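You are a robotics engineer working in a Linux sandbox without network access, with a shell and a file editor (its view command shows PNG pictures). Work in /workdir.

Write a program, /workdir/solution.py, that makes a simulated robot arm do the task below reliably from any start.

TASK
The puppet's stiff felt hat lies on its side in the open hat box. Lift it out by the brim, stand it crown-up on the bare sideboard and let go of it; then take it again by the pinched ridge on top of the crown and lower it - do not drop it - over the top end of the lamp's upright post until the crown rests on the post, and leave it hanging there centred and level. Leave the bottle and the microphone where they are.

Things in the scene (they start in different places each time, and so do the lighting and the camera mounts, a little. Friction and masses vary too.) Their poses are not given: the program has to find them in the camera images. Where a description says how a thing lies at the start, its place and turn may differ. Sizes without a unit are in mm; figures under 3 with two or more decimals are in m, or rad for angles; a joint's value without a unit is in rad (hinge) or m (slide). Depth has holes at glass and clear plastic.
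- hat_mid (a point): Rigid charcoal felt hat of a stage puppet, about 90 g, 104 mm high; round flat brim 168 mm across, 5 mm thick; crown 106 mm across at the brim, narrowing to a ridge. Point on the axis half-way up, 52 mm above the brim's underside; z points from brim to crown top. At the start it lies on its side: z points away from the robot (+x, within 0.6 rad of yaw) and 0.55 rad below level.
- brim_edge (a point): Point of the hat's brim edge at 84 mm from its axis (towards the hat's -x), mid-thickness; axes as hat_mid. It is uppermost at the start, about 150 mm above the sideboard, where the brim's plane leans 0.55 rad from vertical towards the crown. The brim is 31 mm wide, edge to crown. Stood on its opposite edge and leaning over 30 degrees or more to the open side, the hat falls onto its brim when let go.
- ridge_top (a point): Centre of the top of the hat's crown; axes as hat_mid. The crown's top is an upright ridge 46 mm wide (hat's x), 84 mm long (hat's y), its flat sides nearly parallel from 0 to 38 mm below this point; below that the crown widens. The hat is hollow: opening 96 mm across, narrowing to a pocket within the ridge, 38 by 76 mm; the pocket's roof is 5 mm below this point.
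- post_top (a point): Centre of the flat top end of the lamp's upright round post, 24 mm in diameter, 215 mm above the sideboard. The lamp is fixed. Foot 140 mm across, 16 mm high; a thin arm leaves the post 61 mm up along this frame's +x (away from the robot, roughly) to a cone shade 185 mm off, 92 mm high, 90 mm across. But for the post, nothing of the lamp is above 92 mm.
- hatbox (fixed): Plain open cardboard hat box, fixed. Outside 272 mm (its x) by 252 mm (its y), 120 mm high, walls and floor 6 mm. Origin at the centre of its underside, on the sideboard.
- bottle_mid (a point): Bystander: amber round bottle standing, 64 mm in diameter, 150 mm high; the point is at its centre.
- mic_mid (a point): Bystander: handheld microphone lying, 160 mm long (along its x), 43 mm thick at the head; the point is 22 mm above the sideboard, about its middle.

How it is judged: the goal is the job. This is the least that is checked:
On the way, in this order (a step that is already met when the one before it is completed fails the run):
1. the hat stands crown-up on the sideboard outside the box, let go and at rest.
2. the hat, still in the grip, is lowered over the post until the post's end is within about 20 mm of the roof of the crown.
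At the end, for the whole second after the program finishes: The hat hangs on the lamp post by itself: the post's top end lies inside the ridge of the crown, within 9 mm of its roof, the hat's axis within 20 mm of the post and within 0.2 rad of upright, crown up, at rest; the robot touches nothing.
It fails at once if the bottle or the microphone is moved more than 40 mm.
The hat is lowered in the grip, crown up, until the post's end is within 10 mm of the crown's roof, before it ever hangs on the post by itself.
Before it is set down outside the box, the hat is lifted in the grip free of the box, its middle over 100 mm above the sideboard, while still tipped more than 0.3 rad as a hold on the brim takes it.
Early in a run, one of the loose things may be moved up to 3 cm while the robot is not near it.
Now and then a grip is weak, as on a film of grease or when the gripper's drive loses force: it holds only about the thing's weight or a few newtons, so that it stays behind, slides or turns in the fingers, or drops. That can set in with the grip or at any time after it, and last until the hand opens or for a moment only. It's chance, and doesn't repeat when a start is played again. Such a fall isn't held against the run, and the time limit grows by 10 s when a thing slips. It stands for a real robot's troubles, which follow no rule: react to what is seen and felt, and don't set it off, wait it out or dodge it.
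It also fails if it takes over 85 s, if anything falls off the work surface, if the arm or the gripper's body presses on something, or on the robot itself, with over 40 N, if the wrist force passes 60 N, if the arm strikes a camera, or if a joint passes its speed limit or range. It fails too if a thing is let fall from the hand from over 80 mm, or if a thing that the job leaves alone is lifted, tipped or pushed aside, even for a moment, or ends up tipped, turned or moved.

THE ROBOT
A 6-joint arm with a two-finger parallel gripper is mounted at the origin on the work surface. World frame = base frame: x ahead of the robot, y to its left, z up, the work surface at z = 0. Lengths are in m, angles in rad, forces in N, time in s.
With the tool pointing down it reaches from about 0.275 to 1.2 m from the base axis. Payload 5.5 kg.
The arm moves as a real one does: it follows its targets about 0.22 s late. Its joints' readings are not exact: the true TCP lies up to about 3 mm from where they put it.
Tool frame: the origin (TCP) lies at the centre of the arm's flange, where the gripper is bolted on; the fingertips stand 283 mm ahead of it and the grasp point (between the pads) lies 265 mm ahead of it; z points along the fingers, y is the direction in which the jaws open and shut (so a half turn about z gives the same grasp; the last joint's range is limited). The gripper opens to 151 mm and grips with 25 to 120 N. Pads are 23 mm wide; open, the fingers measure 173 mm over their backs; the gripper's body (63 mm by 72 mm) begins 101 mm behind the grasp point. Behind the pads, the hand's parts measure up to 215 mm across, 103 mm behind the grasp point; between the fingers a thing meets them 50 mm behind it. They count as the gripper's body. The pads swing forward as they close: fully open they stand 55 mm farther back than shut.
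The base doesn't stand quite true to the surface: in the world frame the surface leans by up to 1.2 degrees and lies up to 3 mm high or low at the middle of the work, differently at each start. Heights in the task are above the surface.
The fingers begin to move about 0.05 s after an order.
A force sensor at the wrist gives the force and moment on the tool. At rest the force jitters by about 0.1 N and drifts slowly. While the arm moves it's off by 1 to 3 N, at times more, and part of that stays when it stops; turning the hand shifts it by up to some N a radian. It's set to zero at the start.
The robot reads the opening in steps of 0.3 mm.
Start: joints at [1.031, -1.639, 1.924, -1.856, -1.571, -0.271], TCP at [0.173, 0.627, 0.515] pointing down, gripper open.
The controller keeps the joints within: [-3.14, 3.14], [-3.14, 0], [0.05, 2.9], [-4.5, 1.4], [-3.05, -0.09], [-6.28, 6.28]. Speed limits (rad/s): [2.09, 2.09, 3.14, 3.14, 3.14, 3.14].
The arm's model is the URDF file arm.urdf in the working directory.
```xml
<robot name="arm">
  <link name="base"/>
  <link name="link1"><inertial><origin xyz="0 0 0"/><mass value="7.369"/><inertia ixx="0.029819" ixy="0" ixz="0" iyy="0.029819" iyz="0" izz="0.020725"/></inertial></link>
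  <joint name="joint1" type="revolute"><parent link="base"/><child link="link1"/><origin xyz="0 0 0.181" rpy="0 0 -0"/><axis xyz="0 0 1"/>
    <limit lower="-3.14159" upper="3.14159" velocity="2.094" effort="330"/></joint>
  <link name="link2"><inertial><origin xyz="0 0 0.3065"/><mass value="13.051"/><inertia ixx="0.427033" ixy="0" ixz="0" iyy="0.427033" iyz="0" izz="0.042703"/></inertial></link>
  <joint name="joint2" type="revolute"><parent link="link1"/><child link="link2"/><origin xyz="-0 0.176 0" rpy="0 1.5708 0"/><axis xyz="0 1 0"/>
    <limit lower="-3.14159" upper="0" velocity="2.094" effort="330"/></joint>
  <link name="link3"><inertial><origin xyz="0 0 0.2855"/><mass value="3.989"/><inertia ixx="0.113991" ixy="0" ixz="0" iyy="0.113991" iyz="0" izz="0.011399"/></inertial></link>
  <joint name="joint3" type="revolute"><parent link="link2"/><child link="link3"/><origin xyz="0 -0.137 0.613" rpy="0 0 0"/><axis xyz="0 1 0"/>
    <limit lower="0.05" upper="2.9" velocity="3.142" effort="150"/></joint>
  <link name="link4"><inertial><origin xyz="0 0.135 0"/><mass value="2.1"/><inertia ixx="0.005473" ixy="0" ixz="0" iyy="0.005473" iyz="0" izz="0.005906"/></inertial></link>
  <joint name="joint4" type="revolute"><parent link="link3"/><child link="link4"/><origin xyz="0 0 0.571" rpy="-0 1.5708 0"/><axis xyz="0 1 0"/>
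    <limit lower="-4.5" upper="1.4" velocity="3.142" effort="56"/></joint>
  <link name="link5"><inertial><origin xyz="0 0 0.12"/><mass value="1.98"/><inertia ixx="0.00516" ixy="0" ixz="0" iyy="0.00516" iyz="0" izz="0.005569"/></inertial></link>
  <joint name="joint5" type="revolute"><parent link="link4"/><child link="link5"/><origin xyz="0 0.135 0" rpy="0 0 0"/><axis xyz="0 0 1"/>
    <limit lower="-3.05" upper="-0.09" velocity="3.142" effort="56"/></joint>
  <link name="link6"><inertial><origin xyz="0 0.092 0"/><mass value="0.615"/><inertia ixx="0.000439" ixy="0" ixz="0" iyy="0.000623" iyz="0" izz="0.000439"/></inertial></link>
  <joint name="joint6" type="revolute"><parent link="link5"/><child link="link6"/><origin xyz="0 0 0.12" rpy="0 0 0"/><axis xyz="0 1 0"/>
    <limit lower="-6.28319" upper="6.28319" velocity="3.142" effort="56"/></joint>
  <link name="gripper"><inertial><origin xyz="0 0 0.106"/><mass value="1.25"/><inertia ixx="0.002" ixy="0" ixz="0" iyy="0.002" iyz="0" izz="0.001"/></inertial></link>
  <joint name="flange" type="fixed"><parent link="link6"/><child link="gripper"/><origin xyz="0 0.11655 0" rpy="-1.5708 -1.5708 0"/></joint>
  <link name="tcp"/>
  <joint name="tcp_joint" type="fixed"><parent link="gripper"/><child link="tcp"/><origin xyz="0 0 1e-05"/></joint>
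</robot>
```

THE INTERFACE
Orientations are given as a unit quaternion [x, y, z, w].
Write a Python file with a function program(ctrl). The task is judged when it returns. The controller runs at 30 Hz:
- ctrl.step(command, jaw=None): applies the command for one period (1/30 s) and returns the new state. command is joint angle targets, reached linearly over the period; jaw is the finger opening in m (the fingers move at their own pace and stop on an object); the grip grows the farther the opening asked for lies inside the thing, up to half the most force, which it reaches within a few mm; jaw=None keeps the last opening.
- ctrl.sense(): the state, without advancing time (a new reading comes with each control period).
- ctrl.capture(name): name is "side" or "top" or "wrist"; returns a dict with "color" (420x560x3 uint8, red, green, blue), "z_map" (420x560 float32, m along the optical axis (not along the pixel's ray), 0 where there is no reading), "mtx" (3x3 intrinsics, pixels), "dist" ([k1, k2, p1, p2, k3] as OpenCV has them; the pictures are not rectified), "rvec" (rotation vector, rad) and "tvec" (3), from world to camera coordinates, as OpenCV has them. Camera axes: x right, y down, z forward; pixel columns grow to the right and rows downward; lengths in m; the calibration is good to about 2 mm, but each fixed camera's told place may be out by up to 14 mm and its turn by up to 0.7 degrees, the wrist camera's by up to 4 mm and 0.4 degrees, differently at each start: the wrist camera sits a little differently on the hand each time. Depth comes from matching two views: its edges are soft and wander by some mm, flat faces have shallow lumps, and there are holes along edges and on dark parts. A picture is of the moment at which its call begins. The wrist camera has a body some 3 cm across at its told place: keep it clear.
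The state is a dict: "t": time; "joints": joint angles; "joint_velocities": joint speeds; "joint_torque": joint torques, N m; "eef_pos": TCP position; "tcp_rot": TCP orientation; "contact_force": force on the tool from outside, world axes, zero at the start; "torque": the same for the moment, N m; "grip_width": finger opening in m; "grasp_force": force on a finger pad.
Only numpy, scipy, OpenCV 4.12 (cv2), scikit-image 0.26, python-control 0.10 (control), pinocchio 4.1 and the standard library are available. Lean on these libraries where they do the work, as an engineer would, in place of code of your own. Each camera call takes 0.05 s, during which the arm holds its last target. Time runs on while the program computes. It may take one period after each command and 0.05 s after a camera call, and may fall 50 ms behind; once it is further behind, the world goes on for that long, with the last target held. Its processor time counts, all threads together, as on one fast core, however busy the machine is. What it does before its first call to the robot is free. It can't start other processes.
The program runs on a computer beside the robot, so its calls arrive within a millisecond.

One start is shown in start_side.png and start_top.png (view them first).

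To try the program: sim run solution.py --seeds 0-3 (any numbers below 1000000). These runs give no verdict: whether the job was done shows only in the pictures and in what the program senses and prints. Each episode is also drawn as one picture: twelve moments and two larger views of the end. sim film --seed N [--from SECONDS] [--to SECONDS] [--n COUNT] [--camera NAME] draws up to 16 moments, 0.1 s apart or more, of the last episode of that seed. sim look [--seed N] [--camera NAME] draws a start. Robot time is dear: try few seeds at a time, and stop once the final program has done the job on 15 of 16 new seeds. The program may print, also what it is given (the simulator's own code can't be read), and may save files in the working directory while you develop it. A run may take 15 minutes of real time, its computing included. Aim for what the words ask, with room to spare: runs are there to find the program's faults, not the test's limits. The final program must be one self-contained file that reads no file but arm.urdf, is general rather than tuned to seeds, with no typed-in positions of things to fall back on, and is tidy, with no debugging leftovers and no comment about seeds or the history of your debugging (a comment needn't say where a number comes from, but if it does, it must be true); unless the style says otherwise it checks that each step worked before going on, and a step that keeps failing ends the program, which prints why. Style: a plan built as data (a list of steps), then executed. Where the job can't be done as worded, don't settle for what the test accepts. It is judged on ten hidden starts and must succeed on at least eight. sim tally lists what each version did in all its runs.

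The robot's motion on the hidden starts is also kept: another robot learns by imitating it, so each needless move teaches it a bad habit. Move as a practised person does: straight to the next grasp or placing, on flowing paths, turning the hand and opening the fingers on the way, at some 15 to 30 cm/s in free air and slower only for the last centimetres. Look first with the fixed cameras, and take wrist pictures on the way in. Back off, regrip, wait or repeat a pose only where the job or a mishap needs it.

View /workdir/start_side.png

View /workdir/start_top.png

```bash
cd /workdir; ls -la; sim --help; cat arm.urdf | head -5; nproc; which python python3; python3 -c "import matplotlib; print(matplotlib.__version__)"
```

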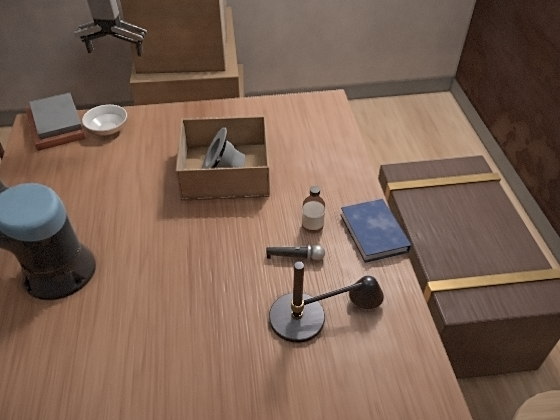

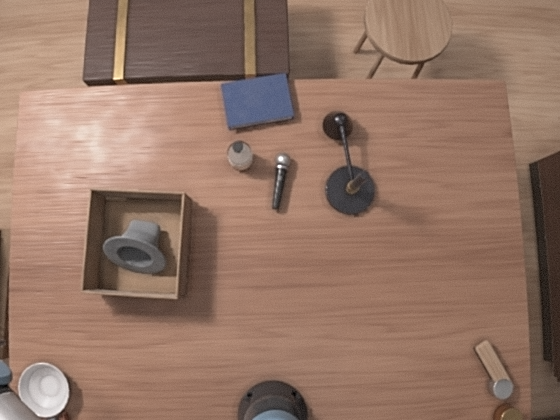

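```text
total 644
drwxr-xr-x  3 agent agent   4096 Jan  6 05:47 .
drwxr-xr-x 23 root  root    4096 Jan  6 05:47 ..
-rw-r--r--  1 agent agent   2861 Jan  1  1970 arm.urdf
drwxr-xr-x  2 agent agent   4096 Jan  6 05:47 pics
-rw-r--r--  1 agent agent 309809 Jan  1  1970 start_side.png
-rw-r--r--  1 agent agent 329106 Jan  1  1970 start_top.png
usage: sim [-h] {run,look,film,tally} ...

positional arguments:
  {run,look,film,tally}

options:
  -h, --help            show this help message and exit
<robot name="arm">
  <link name="base"/>
  <link name="link1"><inertial><origin xyz="0 0 0"/><mass value="7.369"/><inertia ixx="0.029819" ixy="0" ixz="0" iyy="0.029819" iyz="0" izz="0.020725"/></inertial></link>
  <joint name="joint1" type="revolute"><parent link="base"/><child link="link1"/><origin xyz="0 0 0.181" rpy="0 0 -0"/><axis xyz="0 0 1"/>
    <limit lower="-3.14159" upper="3.14159" velocity="2.094" effort="330"/></joint>
4
/bin/python
/bin/python3
3.11.2
```

```bash
cd /workdir; for c in run look film tally; do sim $c --help; done; ls pics; python3 -c "import cv2, pinocchio, scipy; print(cv2.__version__, pinocchio.__version__, scipy.__version__)"; pip list 2>/dev/null
```

```text
usage: sim run [-h] [--seeds SEEDS] [--film] program

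positional arguments:
  program

options:
  -h, --help     show this help message and exit
  --seeds SEEDS
  --film
usage: sim look [-h] [--seed SEED] [--camera CAMERA]

options:
  -h, --help       show this help message and exit
  --seed SEED
  --camera CAMERA
usage: sim film [-h] [--seed SEED] [--from START] [--to STOP] [--n N]
                [--camera CAMERA]

options:
  -h, --help       show this help message and exit
  --seed SEED
  --from START
  --to STOP
  --n N
  --camera CAMERA
usage: sim tally [-h] [program]

positional arguments:
  program

options:
  -h, --help  show this help message and exit
4.12.0 4.1.0 1.16.1
```

```bash
cd /workdir; mkdir -p dev data; cat > dev/cap.py <<'E'
import numpy as np, pickle, os, time
def program(ctrl):
    d={'s':ctrl.sense()}
    for n in ('side','top','wrist'): d[n]=ctrl.capture(n)
    d['top2']=ctrl.capture('top'); d['side2']=ctrl.capture('side')
    k='%.6f'%abs(d['top']['tvec'][0])
    print(k, d['s'], os.getcwd())
    for n in ('side','top','wrist'): print(n,{a:np.round(b,4).tolist() for a,b in d[n].items() if a not in('color','z_map')})
    pickle.dump(d,open('/workdir/data/start_%s.pkl'%k,'wb'))
E
time sim run dev/cap.py --seeds 0-5; ls data pics
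```

```text
seed 0: ran (1.55 s)
  peaks (forces smoothed over 0.04 s; joint_speed as a share of its limit): {'wrist_N': 0.03, 'joint_speed': 0.0}
  printed:
    0.022643 {'t': 0.0, 'joints': array([ 1.03099849, -1.63870065,  1.92420268, -1.85629957, -1.57080035,
           -0.27100382]), 'joint_velocities': array([ 0.00046764, -0.0004198 , -0.00127651, -0.00017239, -0.00090647,
           -0.00010822]), 'joint_torque': array([ 9.11630480e-02, -4.11925245e+01, -4.70011319e+01, -4.53440715e+00,
           -3.34633243e-02,  1.68564093e-02]), 'eef_pos': array([0.17263213, 0.6266712 , 0.51520944]), 'tcp_rot': array([7.95477516e-01, 6.05983103e-01, 1.30558108e-06, 1.64270327e-06]), 'contact_force': array([0., 0., 0.]), 'torque': array([-7.98158269e-05, -1.12303418e-03,  6.79335057e-04]), 'grasp_force': 0.0, 'grip_width': 0.150699} /workdir
    side {'mtx': [[543.5128, 0.0, 271.4482], [0.0, 543.5128, 215.3722], [0.0, 0.0, 1.0]], 'dist': [0.0566, 0.0, 0.0, 0.0, 0.0], 'rvec': [2.3444, -0.137, 0.0544], 'tvec': [-0.5649, 0.1301, 1.4695]}
    top {'mtx': [[464.7729, 0.0, 278.6486], [0.0, 464.7729, 207.6226], [0.0, 0.0, 1.0]], 'dist': [-0.1439, 0.0, 0.0, 0.0, 0.0], 'rvec': [2.1152, -2.1447, 0.1694], 'tvec': [-0.0226, 0.5917, 1.1925]}
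    wrist {'mtx': [[377.5237, 0.0, 281.5895], [0.0, 377.5237, 212.1796], [0.0, 0.0, 1.0]], 'dist': [-0.0583, 0.0, 0.0, 0.0, 0.0], 'rvec': [-2.7533, 0.373, 0.0693], 'tvec': [-0.0251, 0.536, 0.6938]}
seed 1: ran (1.55 s)
  peaks (forces smoothed over 0.04 s; joint_speed as a share of its limit): {'wrist_N': 0.04, 'joint_speed': 0.0}
  printed:
    0.006803 {'t': 0.0, 'joints': array([ 1.03100021, -1.63869888,  1.92420009, -1.85630126, -1.57079989,
           -0.2709992 ]), 'joint_velocities': array([-0.00028143,  0.00027103, -0.00041127, -0.00054525,  0.00195158,
            0.00082291]), 'joint_torque': array([-8.52065449e-01, -3.96830705e+01, -4.72723149e+01, -4.58671029e+00,
           -1.07786396e-02,  3.93946978e-02]), 'eef_pos': array([0.17263178, 0.62667282, 0.51521026]), 'tcp_rot': array([7.95478393e-01, 6.05981952e-01, 2.38905873e-06, 9.63744276e-07]), 'contact_force': array([0., 0., 0.]), 'torque': array([0.01301661, 0.00867724, 0.0049048 ]), 'grasp_force': 0.0, 'grip_width': 0.150699} /workdir
    side {'mtx': [[543.5128, 0.0, 271.4482], [0.0, 543.5128, 215.3722], [0.0, 0.0, 1.0]], 'dist': [0.0566, 0.0, 0.0, 0.0, 0.0], 'rvec': [2.3681, -0.1909, 0.0228], 'tvec': [-0.5639, 0.1548, 1.4749]}
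    top {'mtx': [[464.7729, 0.0, 278.6486], [0.0, 464.7729, 207.6226], [0.0, 0.0, 1.0]], 'dist': [-0.1439, 0.0, 0.0, 0.0, 0.0], 'rvec': [2.1129, -2.1565, 0.1647], 'tvec': [0.0068, 0.579, 1.2124]}
    wrist {'mtx': [[377.5237, 0.0, 281.5895], [0.0, 377.5237, 212.1796], [0.0, 0.0, 1.0]], 'dist': [-0.0583, 0.0, 0.0, 0.0, 0.0], 'rvec': [-2.7533, 0.373, 0.0693], 'tvec': [-0.0251, 0.536, 0.6938]}
seed 2: ran (1.55 s)
  peaks (forces smoothed over 0.04 s; joint_speed as a share of its limit): {'wrist_N': 0.03, 'joint_speed': 0.0}
  printed:
    0.037406 {'t': 0.0, 'joints': array([ 1.03100268, -1.63869892,  1.92420126, -1.85629964, -1.57080184,
           -0.27099753]), 'joint_velocities': array([-0.00025927, -0.00038057,  0.0011636 , -0.0005563 ,  0.00165769,
           -0.00110594]), 'joint_torque': array([ 3.16723202e-01, -4.16436241e+01, -4.69321637e+01, -4.52125929e+00,
           -2.35771457e-02, -3.03094673e-02]), 'eef_pos': array([0.17263016, 0.62667267, 0.51520931]), 'tcp_rot': array([7.95478151e-01, 6.05982269e-01, 1.47570124e-06, 2.37650906e-06]), 'contact_force': array([0., 0., 0.]), 'torque': array([-0.00019982,  0.00189103,  0.00142601]), 'grasp_force': 0.0, 'grip_width': 0.150699} /workdir
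    side {'mtx': [[543.5128, 0.0, 271.4482], [0.0, 543.5128, 215.3722], [0.0, 0.0, 1.0]], 'dist': [0.0566, 0.0, 0.0, 0.0, 0.0], 'rvec': [2.3688, -0.1483, 0.0819], 'tvec': [-0.5918, 0.129, 1.4693]}
    top {'mtx': [[464.7729, 0.0, 278.6486], [0.0, 464.7729, 207.6226], [0.0, 0.0, 1.0]], 'dist': [-0.1439, 0.0, 0.0, 0.0, 0.0], 'rvec': [2.1473, -2.1172, 0.2028], 'tvec': [-0.0374, 0.5956, 1.2123]}
    wrist {'mtx': [[377.5237, 0.0, 281.5895], [0.0, 377.5237, 212.1796], [0.0, 0.0, 1.0]], 'dist': [-0.0583, 0.0, 0.0, 0.0, 0.0], 'rvec': [-2.7533, 0.373, 0.0693], 'tvec': [-0.0251, 0.536, 0.6938]}
seed 3: ran (1.55 s)
  peaks (forces smoothed over 0.04 s; joint_speed as a share of its limit): {'wrist_N': 0.04, 'joint_speed': 0.0}
  printed:
    0.021706 {'t': 0.0, 'joints': array([ 1.03100114, -1.63869923,  1.92419935, -1.85629992, -1.57079752,
           -0.27100011]), 'joint_velocities': array([-4.96933410e-04,  9.10994240e-04,  7.62762025e-04,  6.44342944e-05,
            8.75357150e-04, -9.12742824e-04]), 'joint_torque': array([ 1.06466191e+00, -4.18186898e+01, -4.69158742e+01, -4.46915068e+00,
            5.32964673e-02, -6.02306118e-03]), 'eef_pos': array([0.17263093, 0.62667306, 0.51521082]), 'tcp_rot': array([ 7.95477835e-01,  6.05982684e-01,  1.83548563e-06, -8.98576889e-08]), 'contact_force': array([0., 0., 0.]), 'torque': array([-0.01024725,  0.001605  ,  0.00781174]), 'grasp_force': 0.0, 'grip_width': 0.150699} /workdir
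    side {'mtx': [[543.5128, 0.0, 271.4482], [0.0, 543.5128, 215.3722], [0.0, 0.0, 1.0]], 'dist': [0.0566, 0.0, 0.0, 0.0, 0.0], 'rvec': [2.3668, -0.1403, 0.0975], 'tvec': [-0.566, 0.1164, 1.4331]}
    top {'mtx': [[464.7729, 0.0, 278.6486], [0.0, 464.7729, 207.6226], [0.0, 0.0, 1.0]], 'dist': [-0.1439, 0.0, 0.0, 0.0, 0.0], 'rvec': [2.157, -2.108, 0.1628], 'tvec': [-0.0217, 0.5645, 1.2187]}
    wrist {'mtx': [[377.5237, 0.0, 281.5895], [0.0, 377.5237, 212.1796], [0.0, 0.0, 1.0]], 'dist': [-0.0583, 0.0, 0.0, 0.0, 0.0], 'rvec': [-2.7533, 0.373, 0.0693], 'tvec': [-0.0251, 0.536, 0.6938]}
seed 4: ran (1.55 s)
  peaks (forces smoothed over 0.04 s; joint_speed as a share of its limit): {'wrist_N': 0.03, 'joint_speed': 0.0}
  printed:
    0.009998 {'t': 0.0, 'joints': array([ 1.03100069, -1.6386989 ,  1.92420094, -1.85629857, -1.57079948,
           -0.27100005]), 'joint_velocities': array([-0.00013546,  0.00035901, -0.00049734, -0.00041932, -0.00046868,
           -0.00011138]), 'joint_torque': array([-6.38311197e-01, -3.97856283e+01, -4.73023729e+01, -4.57632232e+00,
           -7.44161439e-02, -2.32222623e-02]), 'eef_pos': array([0.17263115, 0.62667245, 0.51520938]), 'tcp_rot': array([7.95477989e-01, 6.05982482e-01, 6.75339340e-07, 1.42528889e-06]), 'contact_force': array([0., 0., 0.]), 'torque': array([ 0.00181778, -0.00339986,  0.01590967]), 'grasp_force': 0.0, 'grip_width': 0.150699} /workdir
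    side {'mtx': [[543.5128, 0.0, 271.4482], [0.0, 543.5128, 215.3722], [0.0, 0.0, 1.0]], 'dist': [0.0566, 0.0, 0.0, 0.0, 0.0], 'rvec': [2.3692, -0.0978, 0.0182], 'tvec': [-0.539, 0.1188, 1.5238]}
    top {'mtx': [[464.7729, 0.0, 278.6486], [0.0, 464.7729, 207.6226], [0.0, 0.0, 1.0]], 'dist': [-0.1439, 0.0, 0.0, 0.0, 0.0], 'rvec': [2.1349, -2.1233, 0.1651], 'tvec': [-0.01, 0.583, 1.2118]}
    wrist {'mtx': [[377.5237, 0.0, 281.5895], [0.0, 377.5237, 212.1796], [0.0, 0.0, 1.0]], 'dist': [-0.0583, 0.0, 0.0, 0.0, 0.0], 'rvec': [-2.7533, 0.373, 0.0693], 'tvec': [-0.0251, 0.536, 0.6938]}
seed 5: ran (1.55 s)
  peaks (forces smoothed over 0.04 s; joint_speed as a share of its limit): {'wrist_N': 0.04, 'joint_speed': 0.0}
  printed:
    0.016621 {'t': 0.0, 'joints': array([ 1.0310011 , -1.63870074,  1.92420039, -1.85630267, -1.57079908,
           -0.2710023 ]), 'joint_velocities': array([ 0.00030232,  0.00131525, -0.00107127, -0.00080762, -0.00016881,
            0.00016508]), 'joint_torque': array([ 1.36023145e-01, -4.18222546e+01, -4.69661776e+01, -4.48223272e+00,
           -8.87281151e-02,  1.96872731e-02]), 'eef_pos': array([0.17263087, 0.62667256, 0.51521139]), 'tcp_rot': array([7.95477183e-01, 6.05983540e-01, 3.61555661e-06, 3.62694324e-08]), 'contact_force': array([0., 0., 0.]), 'torque': array([-0.01531132, -0.00538516, -0.00130627]), 'grasp_force': 0.0, 'grip_width': 0.150699} /workdir
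    side {'mtx': [[543.5128, 0.0, 271.4482], [0.0, 543.5128, 215.3722], [0.0, 0.0, 1.0]], 'dist': [0.0566, 0.0, 0.0, 0.0, 0.0], 'rvec': [2.3337, -0.181, 0.0488], 'tvec': [-0.5514, 0.1712, 1.4745]}
    top {'mtx': [[464.7729, 0.0, 278.6486], [0.0, 464.7729, 207.6226], [0.0, 0.0, 1.0]], 'dist': [-0.1439, 0.0, 0.0, 0.0, 0.0], 'rvec': [2.1128, -2.1587, 0.178], 'tvec': [-0.0166, 0.5759, 1.1971]}
    wrist {'mtx': [[377.5237, 0.0, 281.5895], [0.0, 377.5237, 212.1796], [0.0, 0.0, 1.0]], 'dist': [-0.0583, 0.0, 0.0, 0.0, 0.0], 'rvec': [-2.7533, 0.373, 0.0693], 'tvec': [-0.0251, 0.536, 0.6938]}
6 run
data:
start_0.006803.pkl
start_0.009998.pkl
start_0.016621.pkl
start_0.021706.pkl
start_0.022643.pkl
start_0.037406.pkl

pics:

real	0m12.733s
user	0m0.013s
sys	0m0.018s
```

```bash
cd /workdir; i=0; for k in 022643 006803 037406 021706 009998 016621; do mv data/start_0.$k.pkl data/s$i.pkl; i=$((i+1)); done; find . -name '*.png'
cat > dev/v.py <<'E'
import pickle,numpy as np,cv2
rows=[]
for i in range(6):
    d=pickle.load(open(f'data/s{i}.pkl','rb'))
    rows.append(np.hstack([d[n]['color'][...,::-1] for n in('side','top','wrist')]))
cv2.imwrite('dev/a.png',np.vstack(rows[:3]));cv2.imwrite('dev/b.png',np.vstack(rows[3:]))
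E
python3 dev/v.py
```

View /workdir/dev/a.png

View /workdir/dev/b.png

```text
./start_side.png
./start_top.png
```

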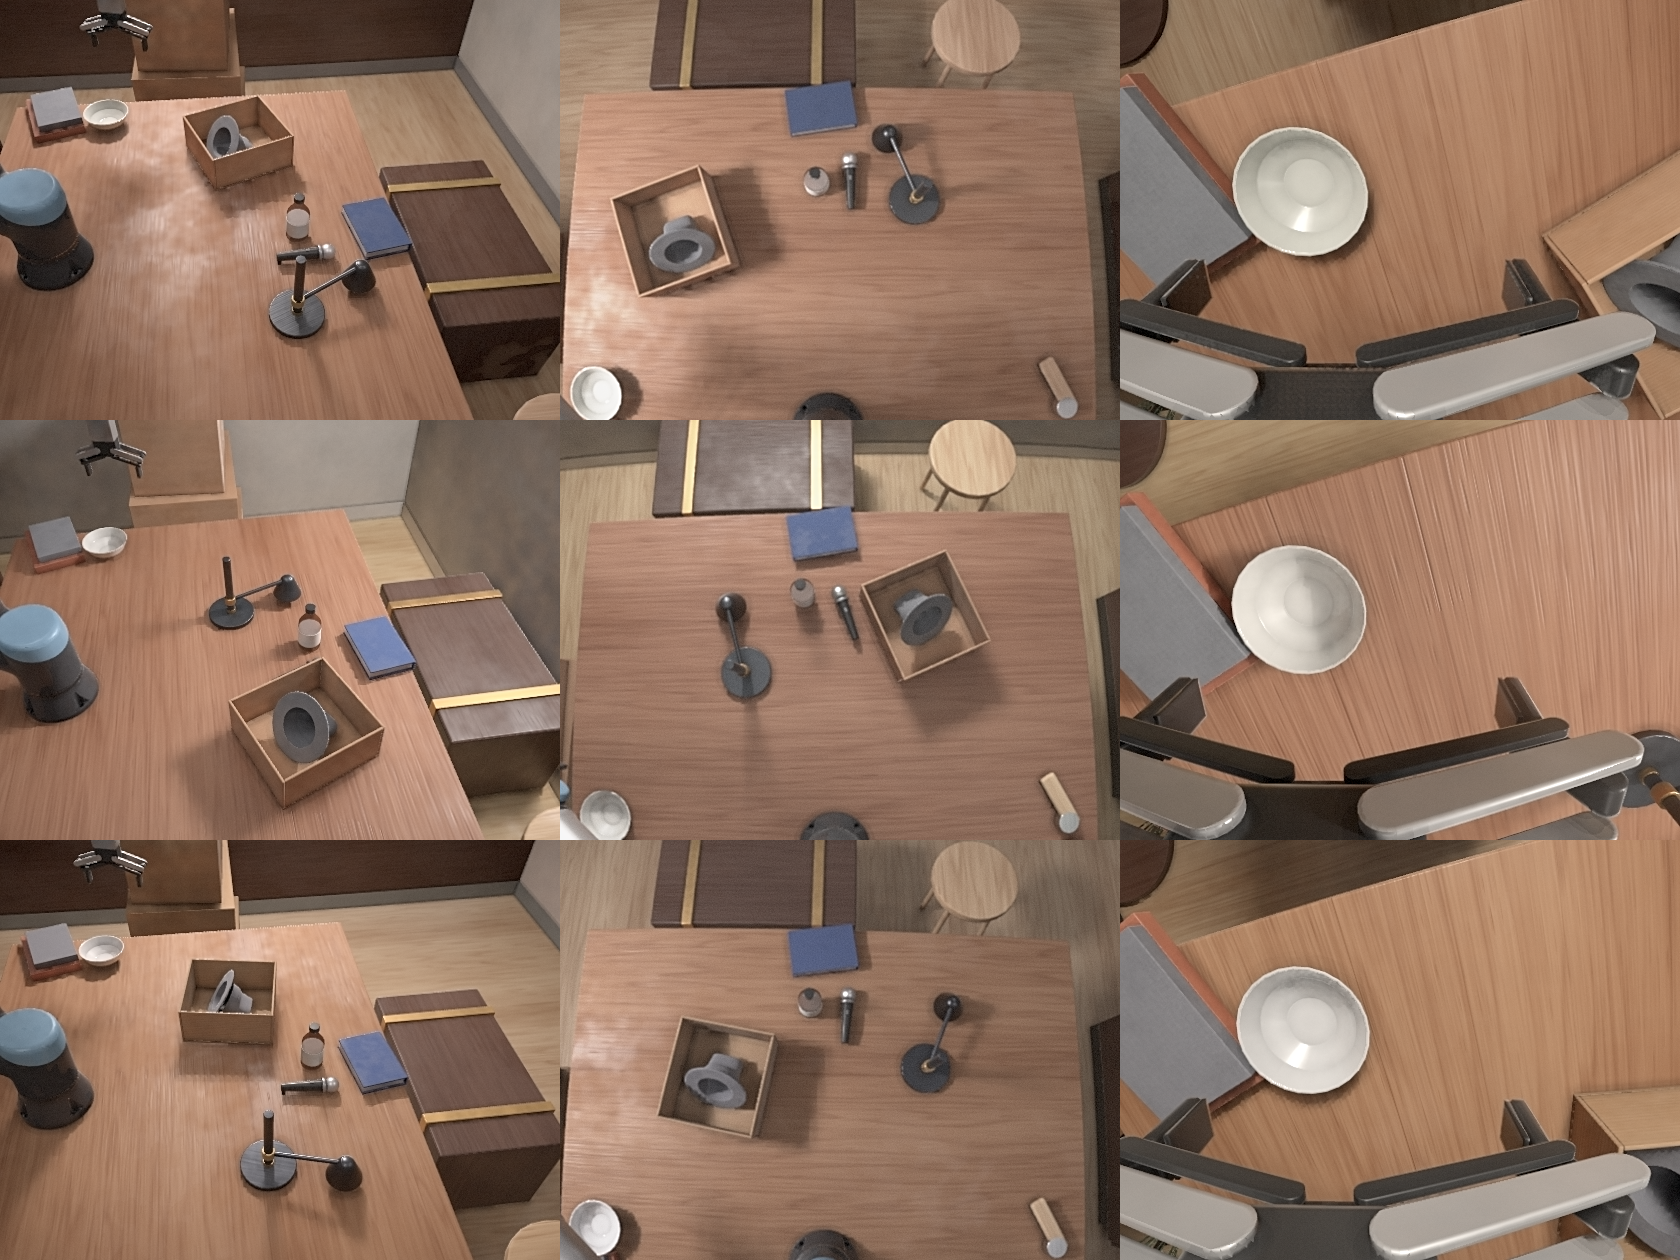

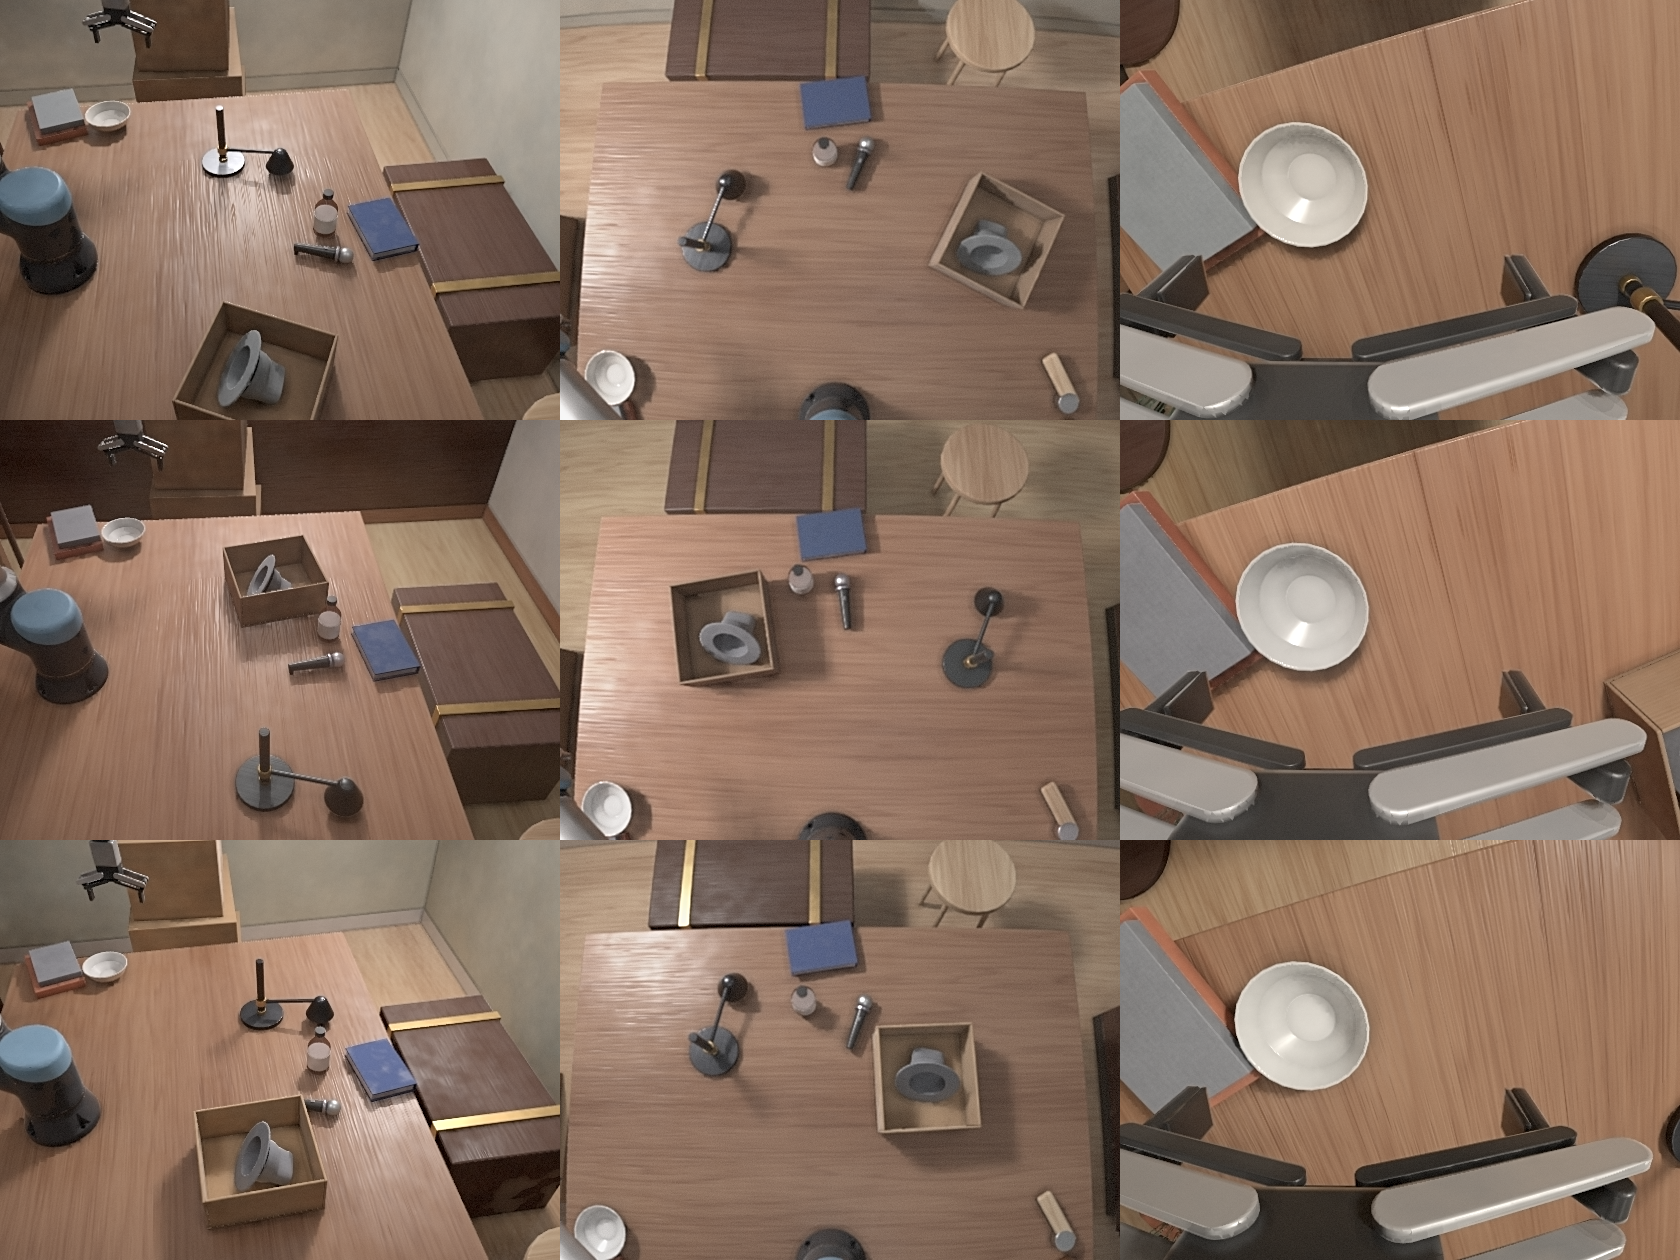

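```bash
cd /workdir; cat > dev/u.py <<'E'
import pickle,numpy as np,cv2
from scipy.spatial.transform import Rotation as Rot
def cloud(c):
    h,w=c['z_map'].shape
    uv=np.stack(np.meshgrid(np.arange(w),np.arange(h)),-1).reshape(-1,1,2).astype(np.float64)
    n=cv2.undistortPoints(uv,np.array(c['mtx']),np.array(c['dist'])).reshape(h,w,2)
    z=c['z_map'][...,None]
    p=np.concatenate([n*z,z],-1)
    R=cv2.Rodrigues(np.array(c['rvec']))[0]
    return (p-np.array(c['tvec']))@R, c['z_map']>0
def campose(c):
    R=cv2.Rodrigues(np.array(c['rvec']))[0]; return R.T, -R.T@np.array(c['tvec'])
E
cat > dev/v.py <<'E'
import sys; sys.path.insert(0,'dev')
from u import *
import matplotlib; matplotlib.use('Agg'); import matplotlib.pyplot as plt
fig,ax=plt.subplots(3,3,figsize=(21,15))
for r,i in enumerate((0,1,3)):
    d=pickle.load(open(f'data/s{i}.pkl','rb'))
    for k,n in enumerate(('side','top','wrist')):
        P,ok=cloud(d[n]); z=np.where(ok,P[...,2],np.nan)
        ax[r,k].imshow(z,vmin=-.02,vmax=.22,cmap='turbo')
        print(n,campose(d[n])[1])
Rc,pc=campose(d['wrist']); Rt=Rot.from_quat(d['s']['tcp_rot']).as_matrix()
print(Rt.T@Rc, Rt.T@(pc-d['s']['eef_pos']), Rt)
plt.tight_layout();plt.savefig('dev/a.png',dpi=90)
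E
python3 dev/v.py
```

View /workdir/dev/a.png

```text
side [ 0.45299721 -1.01575114  1.12177982]
top [ 0.38420101 -0.04027971  1.27409106]
wrist [0.22351133 0.71496571 0.45627041]
side [ 0.47139751 -0.9884478   1.14809005]
top [ 0.37769367 -0.01109199  1.28934875]
wrist [0.22351564 0.71496382 0.45626826]
side [ 0.40955532 -0.97818077  1.12387538]
top [ 0.36116231 -0.02313961  1.29357309]
wrist [0.22351322 0.71496544 0.45626914]
[[-5.35237676e-04 -9.33879759e-01 -3.57586786e-01]
 [ 9.99999835e-01 -4.25188436e-04 -3.86375334e-04]
 [ 2.08786337e-04 -3.57586934e-01  9.33879832e-01]] [0.09863457 0.02560726 0.05894203] [[ 2.65569973e-01  9.64091588e-01  2.81127187e-06]
 [ 9.64091588e-01 -2.65569973e-01  2.36750462e-06]
 [ 3.02908068e-06  2.08158542e-06 -1.00000000e+00]]
```

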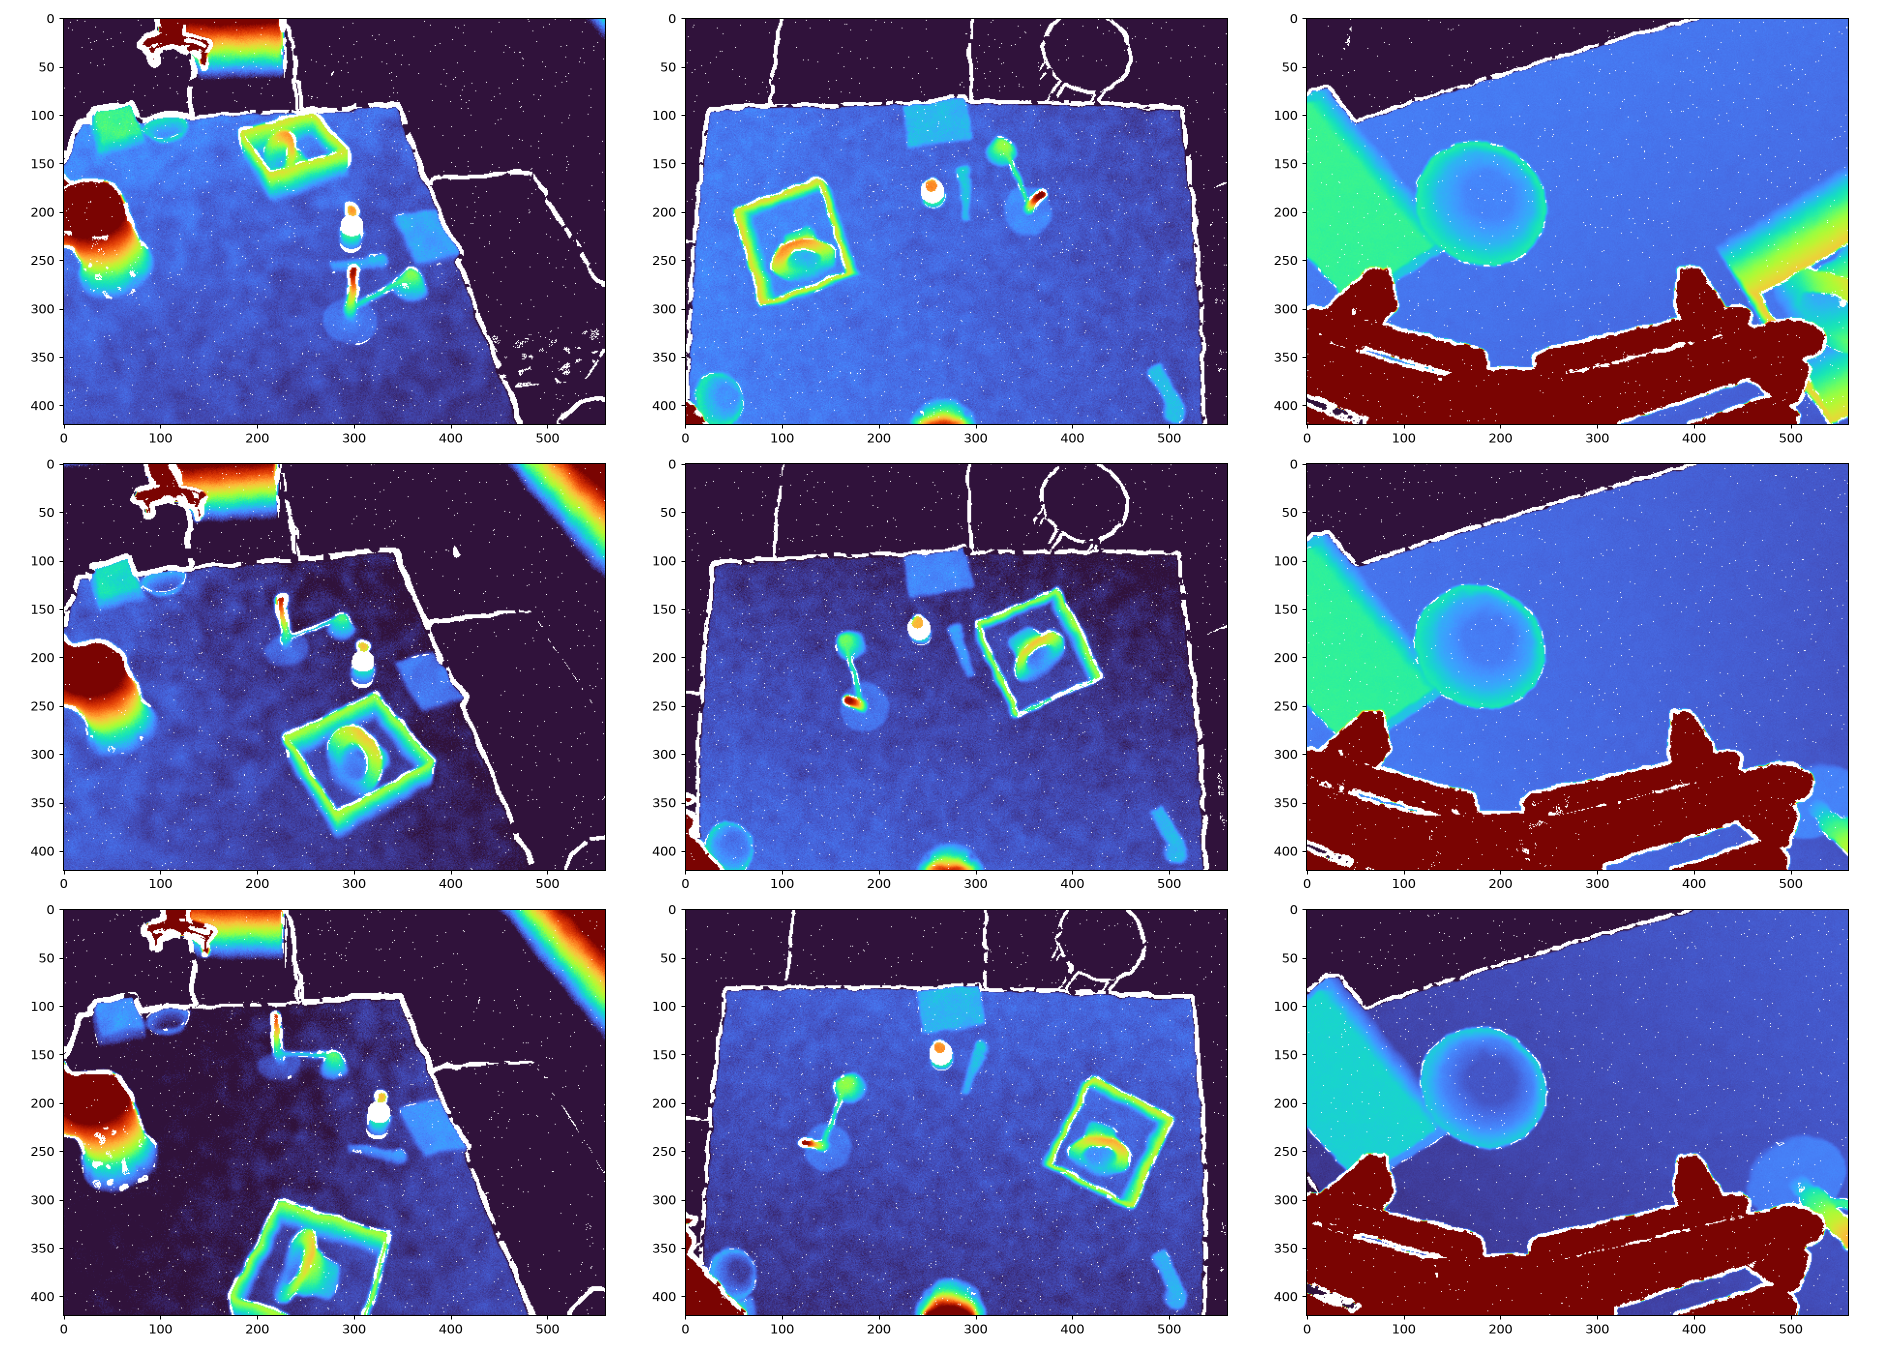

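```bash
cd /workdir; cat > dev/v.py <<'E'
import sys; sys.path.insert(0,'dev')
from u import *
import matplotlib; matplotlib.use('Agg'); import matplotlib.pyplot as plt
fig,ax=plt.subplots(4,6,figsize=(21,14))
for i in range(6):
    d=pickle.load(open(f'data/s{i}.pkl','rb'))
    for k,n in enumerate(('top','side')):
        P,ok=cloud(d[n]); c=d[n]['color'].astype(float)
        m=ok&(abs(P[...,2])<.04); Q=P[m]
        for t in (.02,.01,.006):
            A=np.c_[Q[:,:2],np.ones(len(Q))]; w=np.linalg.lstsq(A,Q[:,2],rcond=None)[0]; r=Q[:,2]-A@w; Q=Q[abs(r)<t]
        h=P[...,2]-P[...,:2]@w[:2]-w[2]
        ch=(c[...,0]-c[...,2])/(c[...,0]+c[...,2]+10)
        g=ok&(ch<.08)&(h>.03)&(h<.17)&(P[...,0]>.25)&(P[...,0]<.9)&(abs(P[...,1])<.65)
        nn,lab,st,cen=cv2.connectedComponentsWithStats(g.astype(np.uint8)); j=1+st[1:,4].argmax()
        u,v=cen[j].astype(int); sl=np.s_[max(v-50,0):v+50,u-50:u+50]
        ax[2*k,i].imshow(d[n]['color'][sl]); ax[2*k+1,i].imshow(ch[sl],vmin=-.1,vmax=.4,cmap='turbo')
        post=P[ok&(h>.185)&(h<.25)&(P[...,0]>.25)&(P[...,0]<.9)&(abs(P[...,1])<.6)]
        print(i,n,'plane',w.round(4),r.std().round(4),'hat',P[lab==j].mean(0).round(3),st[j,4],np.median(c[lab==j],0),'post',np.median(post,0).round(3),len(post), 'table',Q.min(0).round(2),Q.max(0).round(2))
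plt.tight_layout();plt.savefig('dev/a.png',dpi=85)
E
python3 dev/v.py
```

View /workdir/dev/a.png

```text
0 top plane [-0.0032  0.0138  0.0105] 0.0032 hat [0.49  0.384 0.091] 1967 [119. 115. 115.] post [ 0.617 -0.237  0.214] 70 table [-0.01 -0.75 -0.01] [0.97 0.75 0.03]
0 side plane [-0.0115  0.0163  0.0096] 0.0035 hat [0.848 0.018 0.033] 1050 [ 94. 102. 131.] post [ 0.602 -0.248  0.203] 74 table [-0.26 -0.53 -0.02] [2.04 1.39 0.03]
1 top plane [-0.0203  0.0091  0.0055] 0.0033 hat [ 0.609 -0.228  0.066] 1800 [80. 76. 75.] post [0.469 0.251 0.202] 72 table [-0.04 -0.73 -0.03] [0.96 0.76 0.02]
1 side plane [-0.022  -0.0034  0.003 ] 0.0037 hat [ 0.61  -0.257  0.071] 2287 [93. 88. 87.] post [0.478 0.233 0.191] 40 table [-0.48 -0.55 -0.04] [1.63 1.75 0.01]
2 top plane [0.0077 0.0168 0.0087] 0.0032 hat [0.496 0.286 0.092] 1960 [113. 109. 112.] post [ 0.545 -0.27   0.215] 60 table [ 0.   -0.74 -0.01] [0.97 0.75 0.03]
2 side plane [ 0.012   0.0192 -0.0077] 0.0036 hat [0.506 0.295 0.083] 858 [123.5 116.  115. ] post [ 0.551 -0.272  0.198] 92 table [-0.23 -0.55 -0.02] [0.98 1.44 0.03]
3 top plane [ 0.0165 -0.0025 -0.0074] 0.0032 hat [ 0.458 -0.412  0.076] 1957 [111. 110. 110.] post [0.449 0.354 0.208] 38 table [-0.04 -0.76 -0.02] [0.96 0.74 0.02]
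3 side plane [ 0.0221 -0.0064 -0.0242] 0.0037 hat [ 0.474 -0.414  0.067] 2690 [91. 89. 88.] post [0.46  0.366 0.177] 21 table [-0.23 -0.54 -0.04] [1.64 1.5  0.01]
4 top plane [-0.0161 -0.0019 -0.0031] 0.0033 hat [0.553 0.283 0.064] 1861 [123. 119. 121.] post [ 0.492 -0.366  0.196] 69 table [-0.02 -0.75 -0.03] [0.96 0.76 0.  ]
4 side plane [-0.0183  0.0017  0.013 ] 0.0036 hat [0.55  0.282 0.087] 675 [126. 118. 117.] post [ 0.499 -0.375  0.206] 93 table [-0.25 -0.53 -0.03] [2.   1.43 0.02]
5 top plane [-0.0017  0.0176 -0.0038] 0.0033 hat [ 0.495 -0.26   0.069] 1945 [83. 80. 81.] post [0.579 0.31  0.209] 76 table [-0.04 -0.75 -0.02] [0.96 0.75 0.01]
5 side plane [0.0004 0.0218 0.0092] 0.0037 hat [ 0.499 -0.265  0.082] 2010 [99. 94. 93.] post [0.574 0.311 0.216] 27 table [-0.25 -0.54 -0.01] [1.8  1.45 0.04]
```

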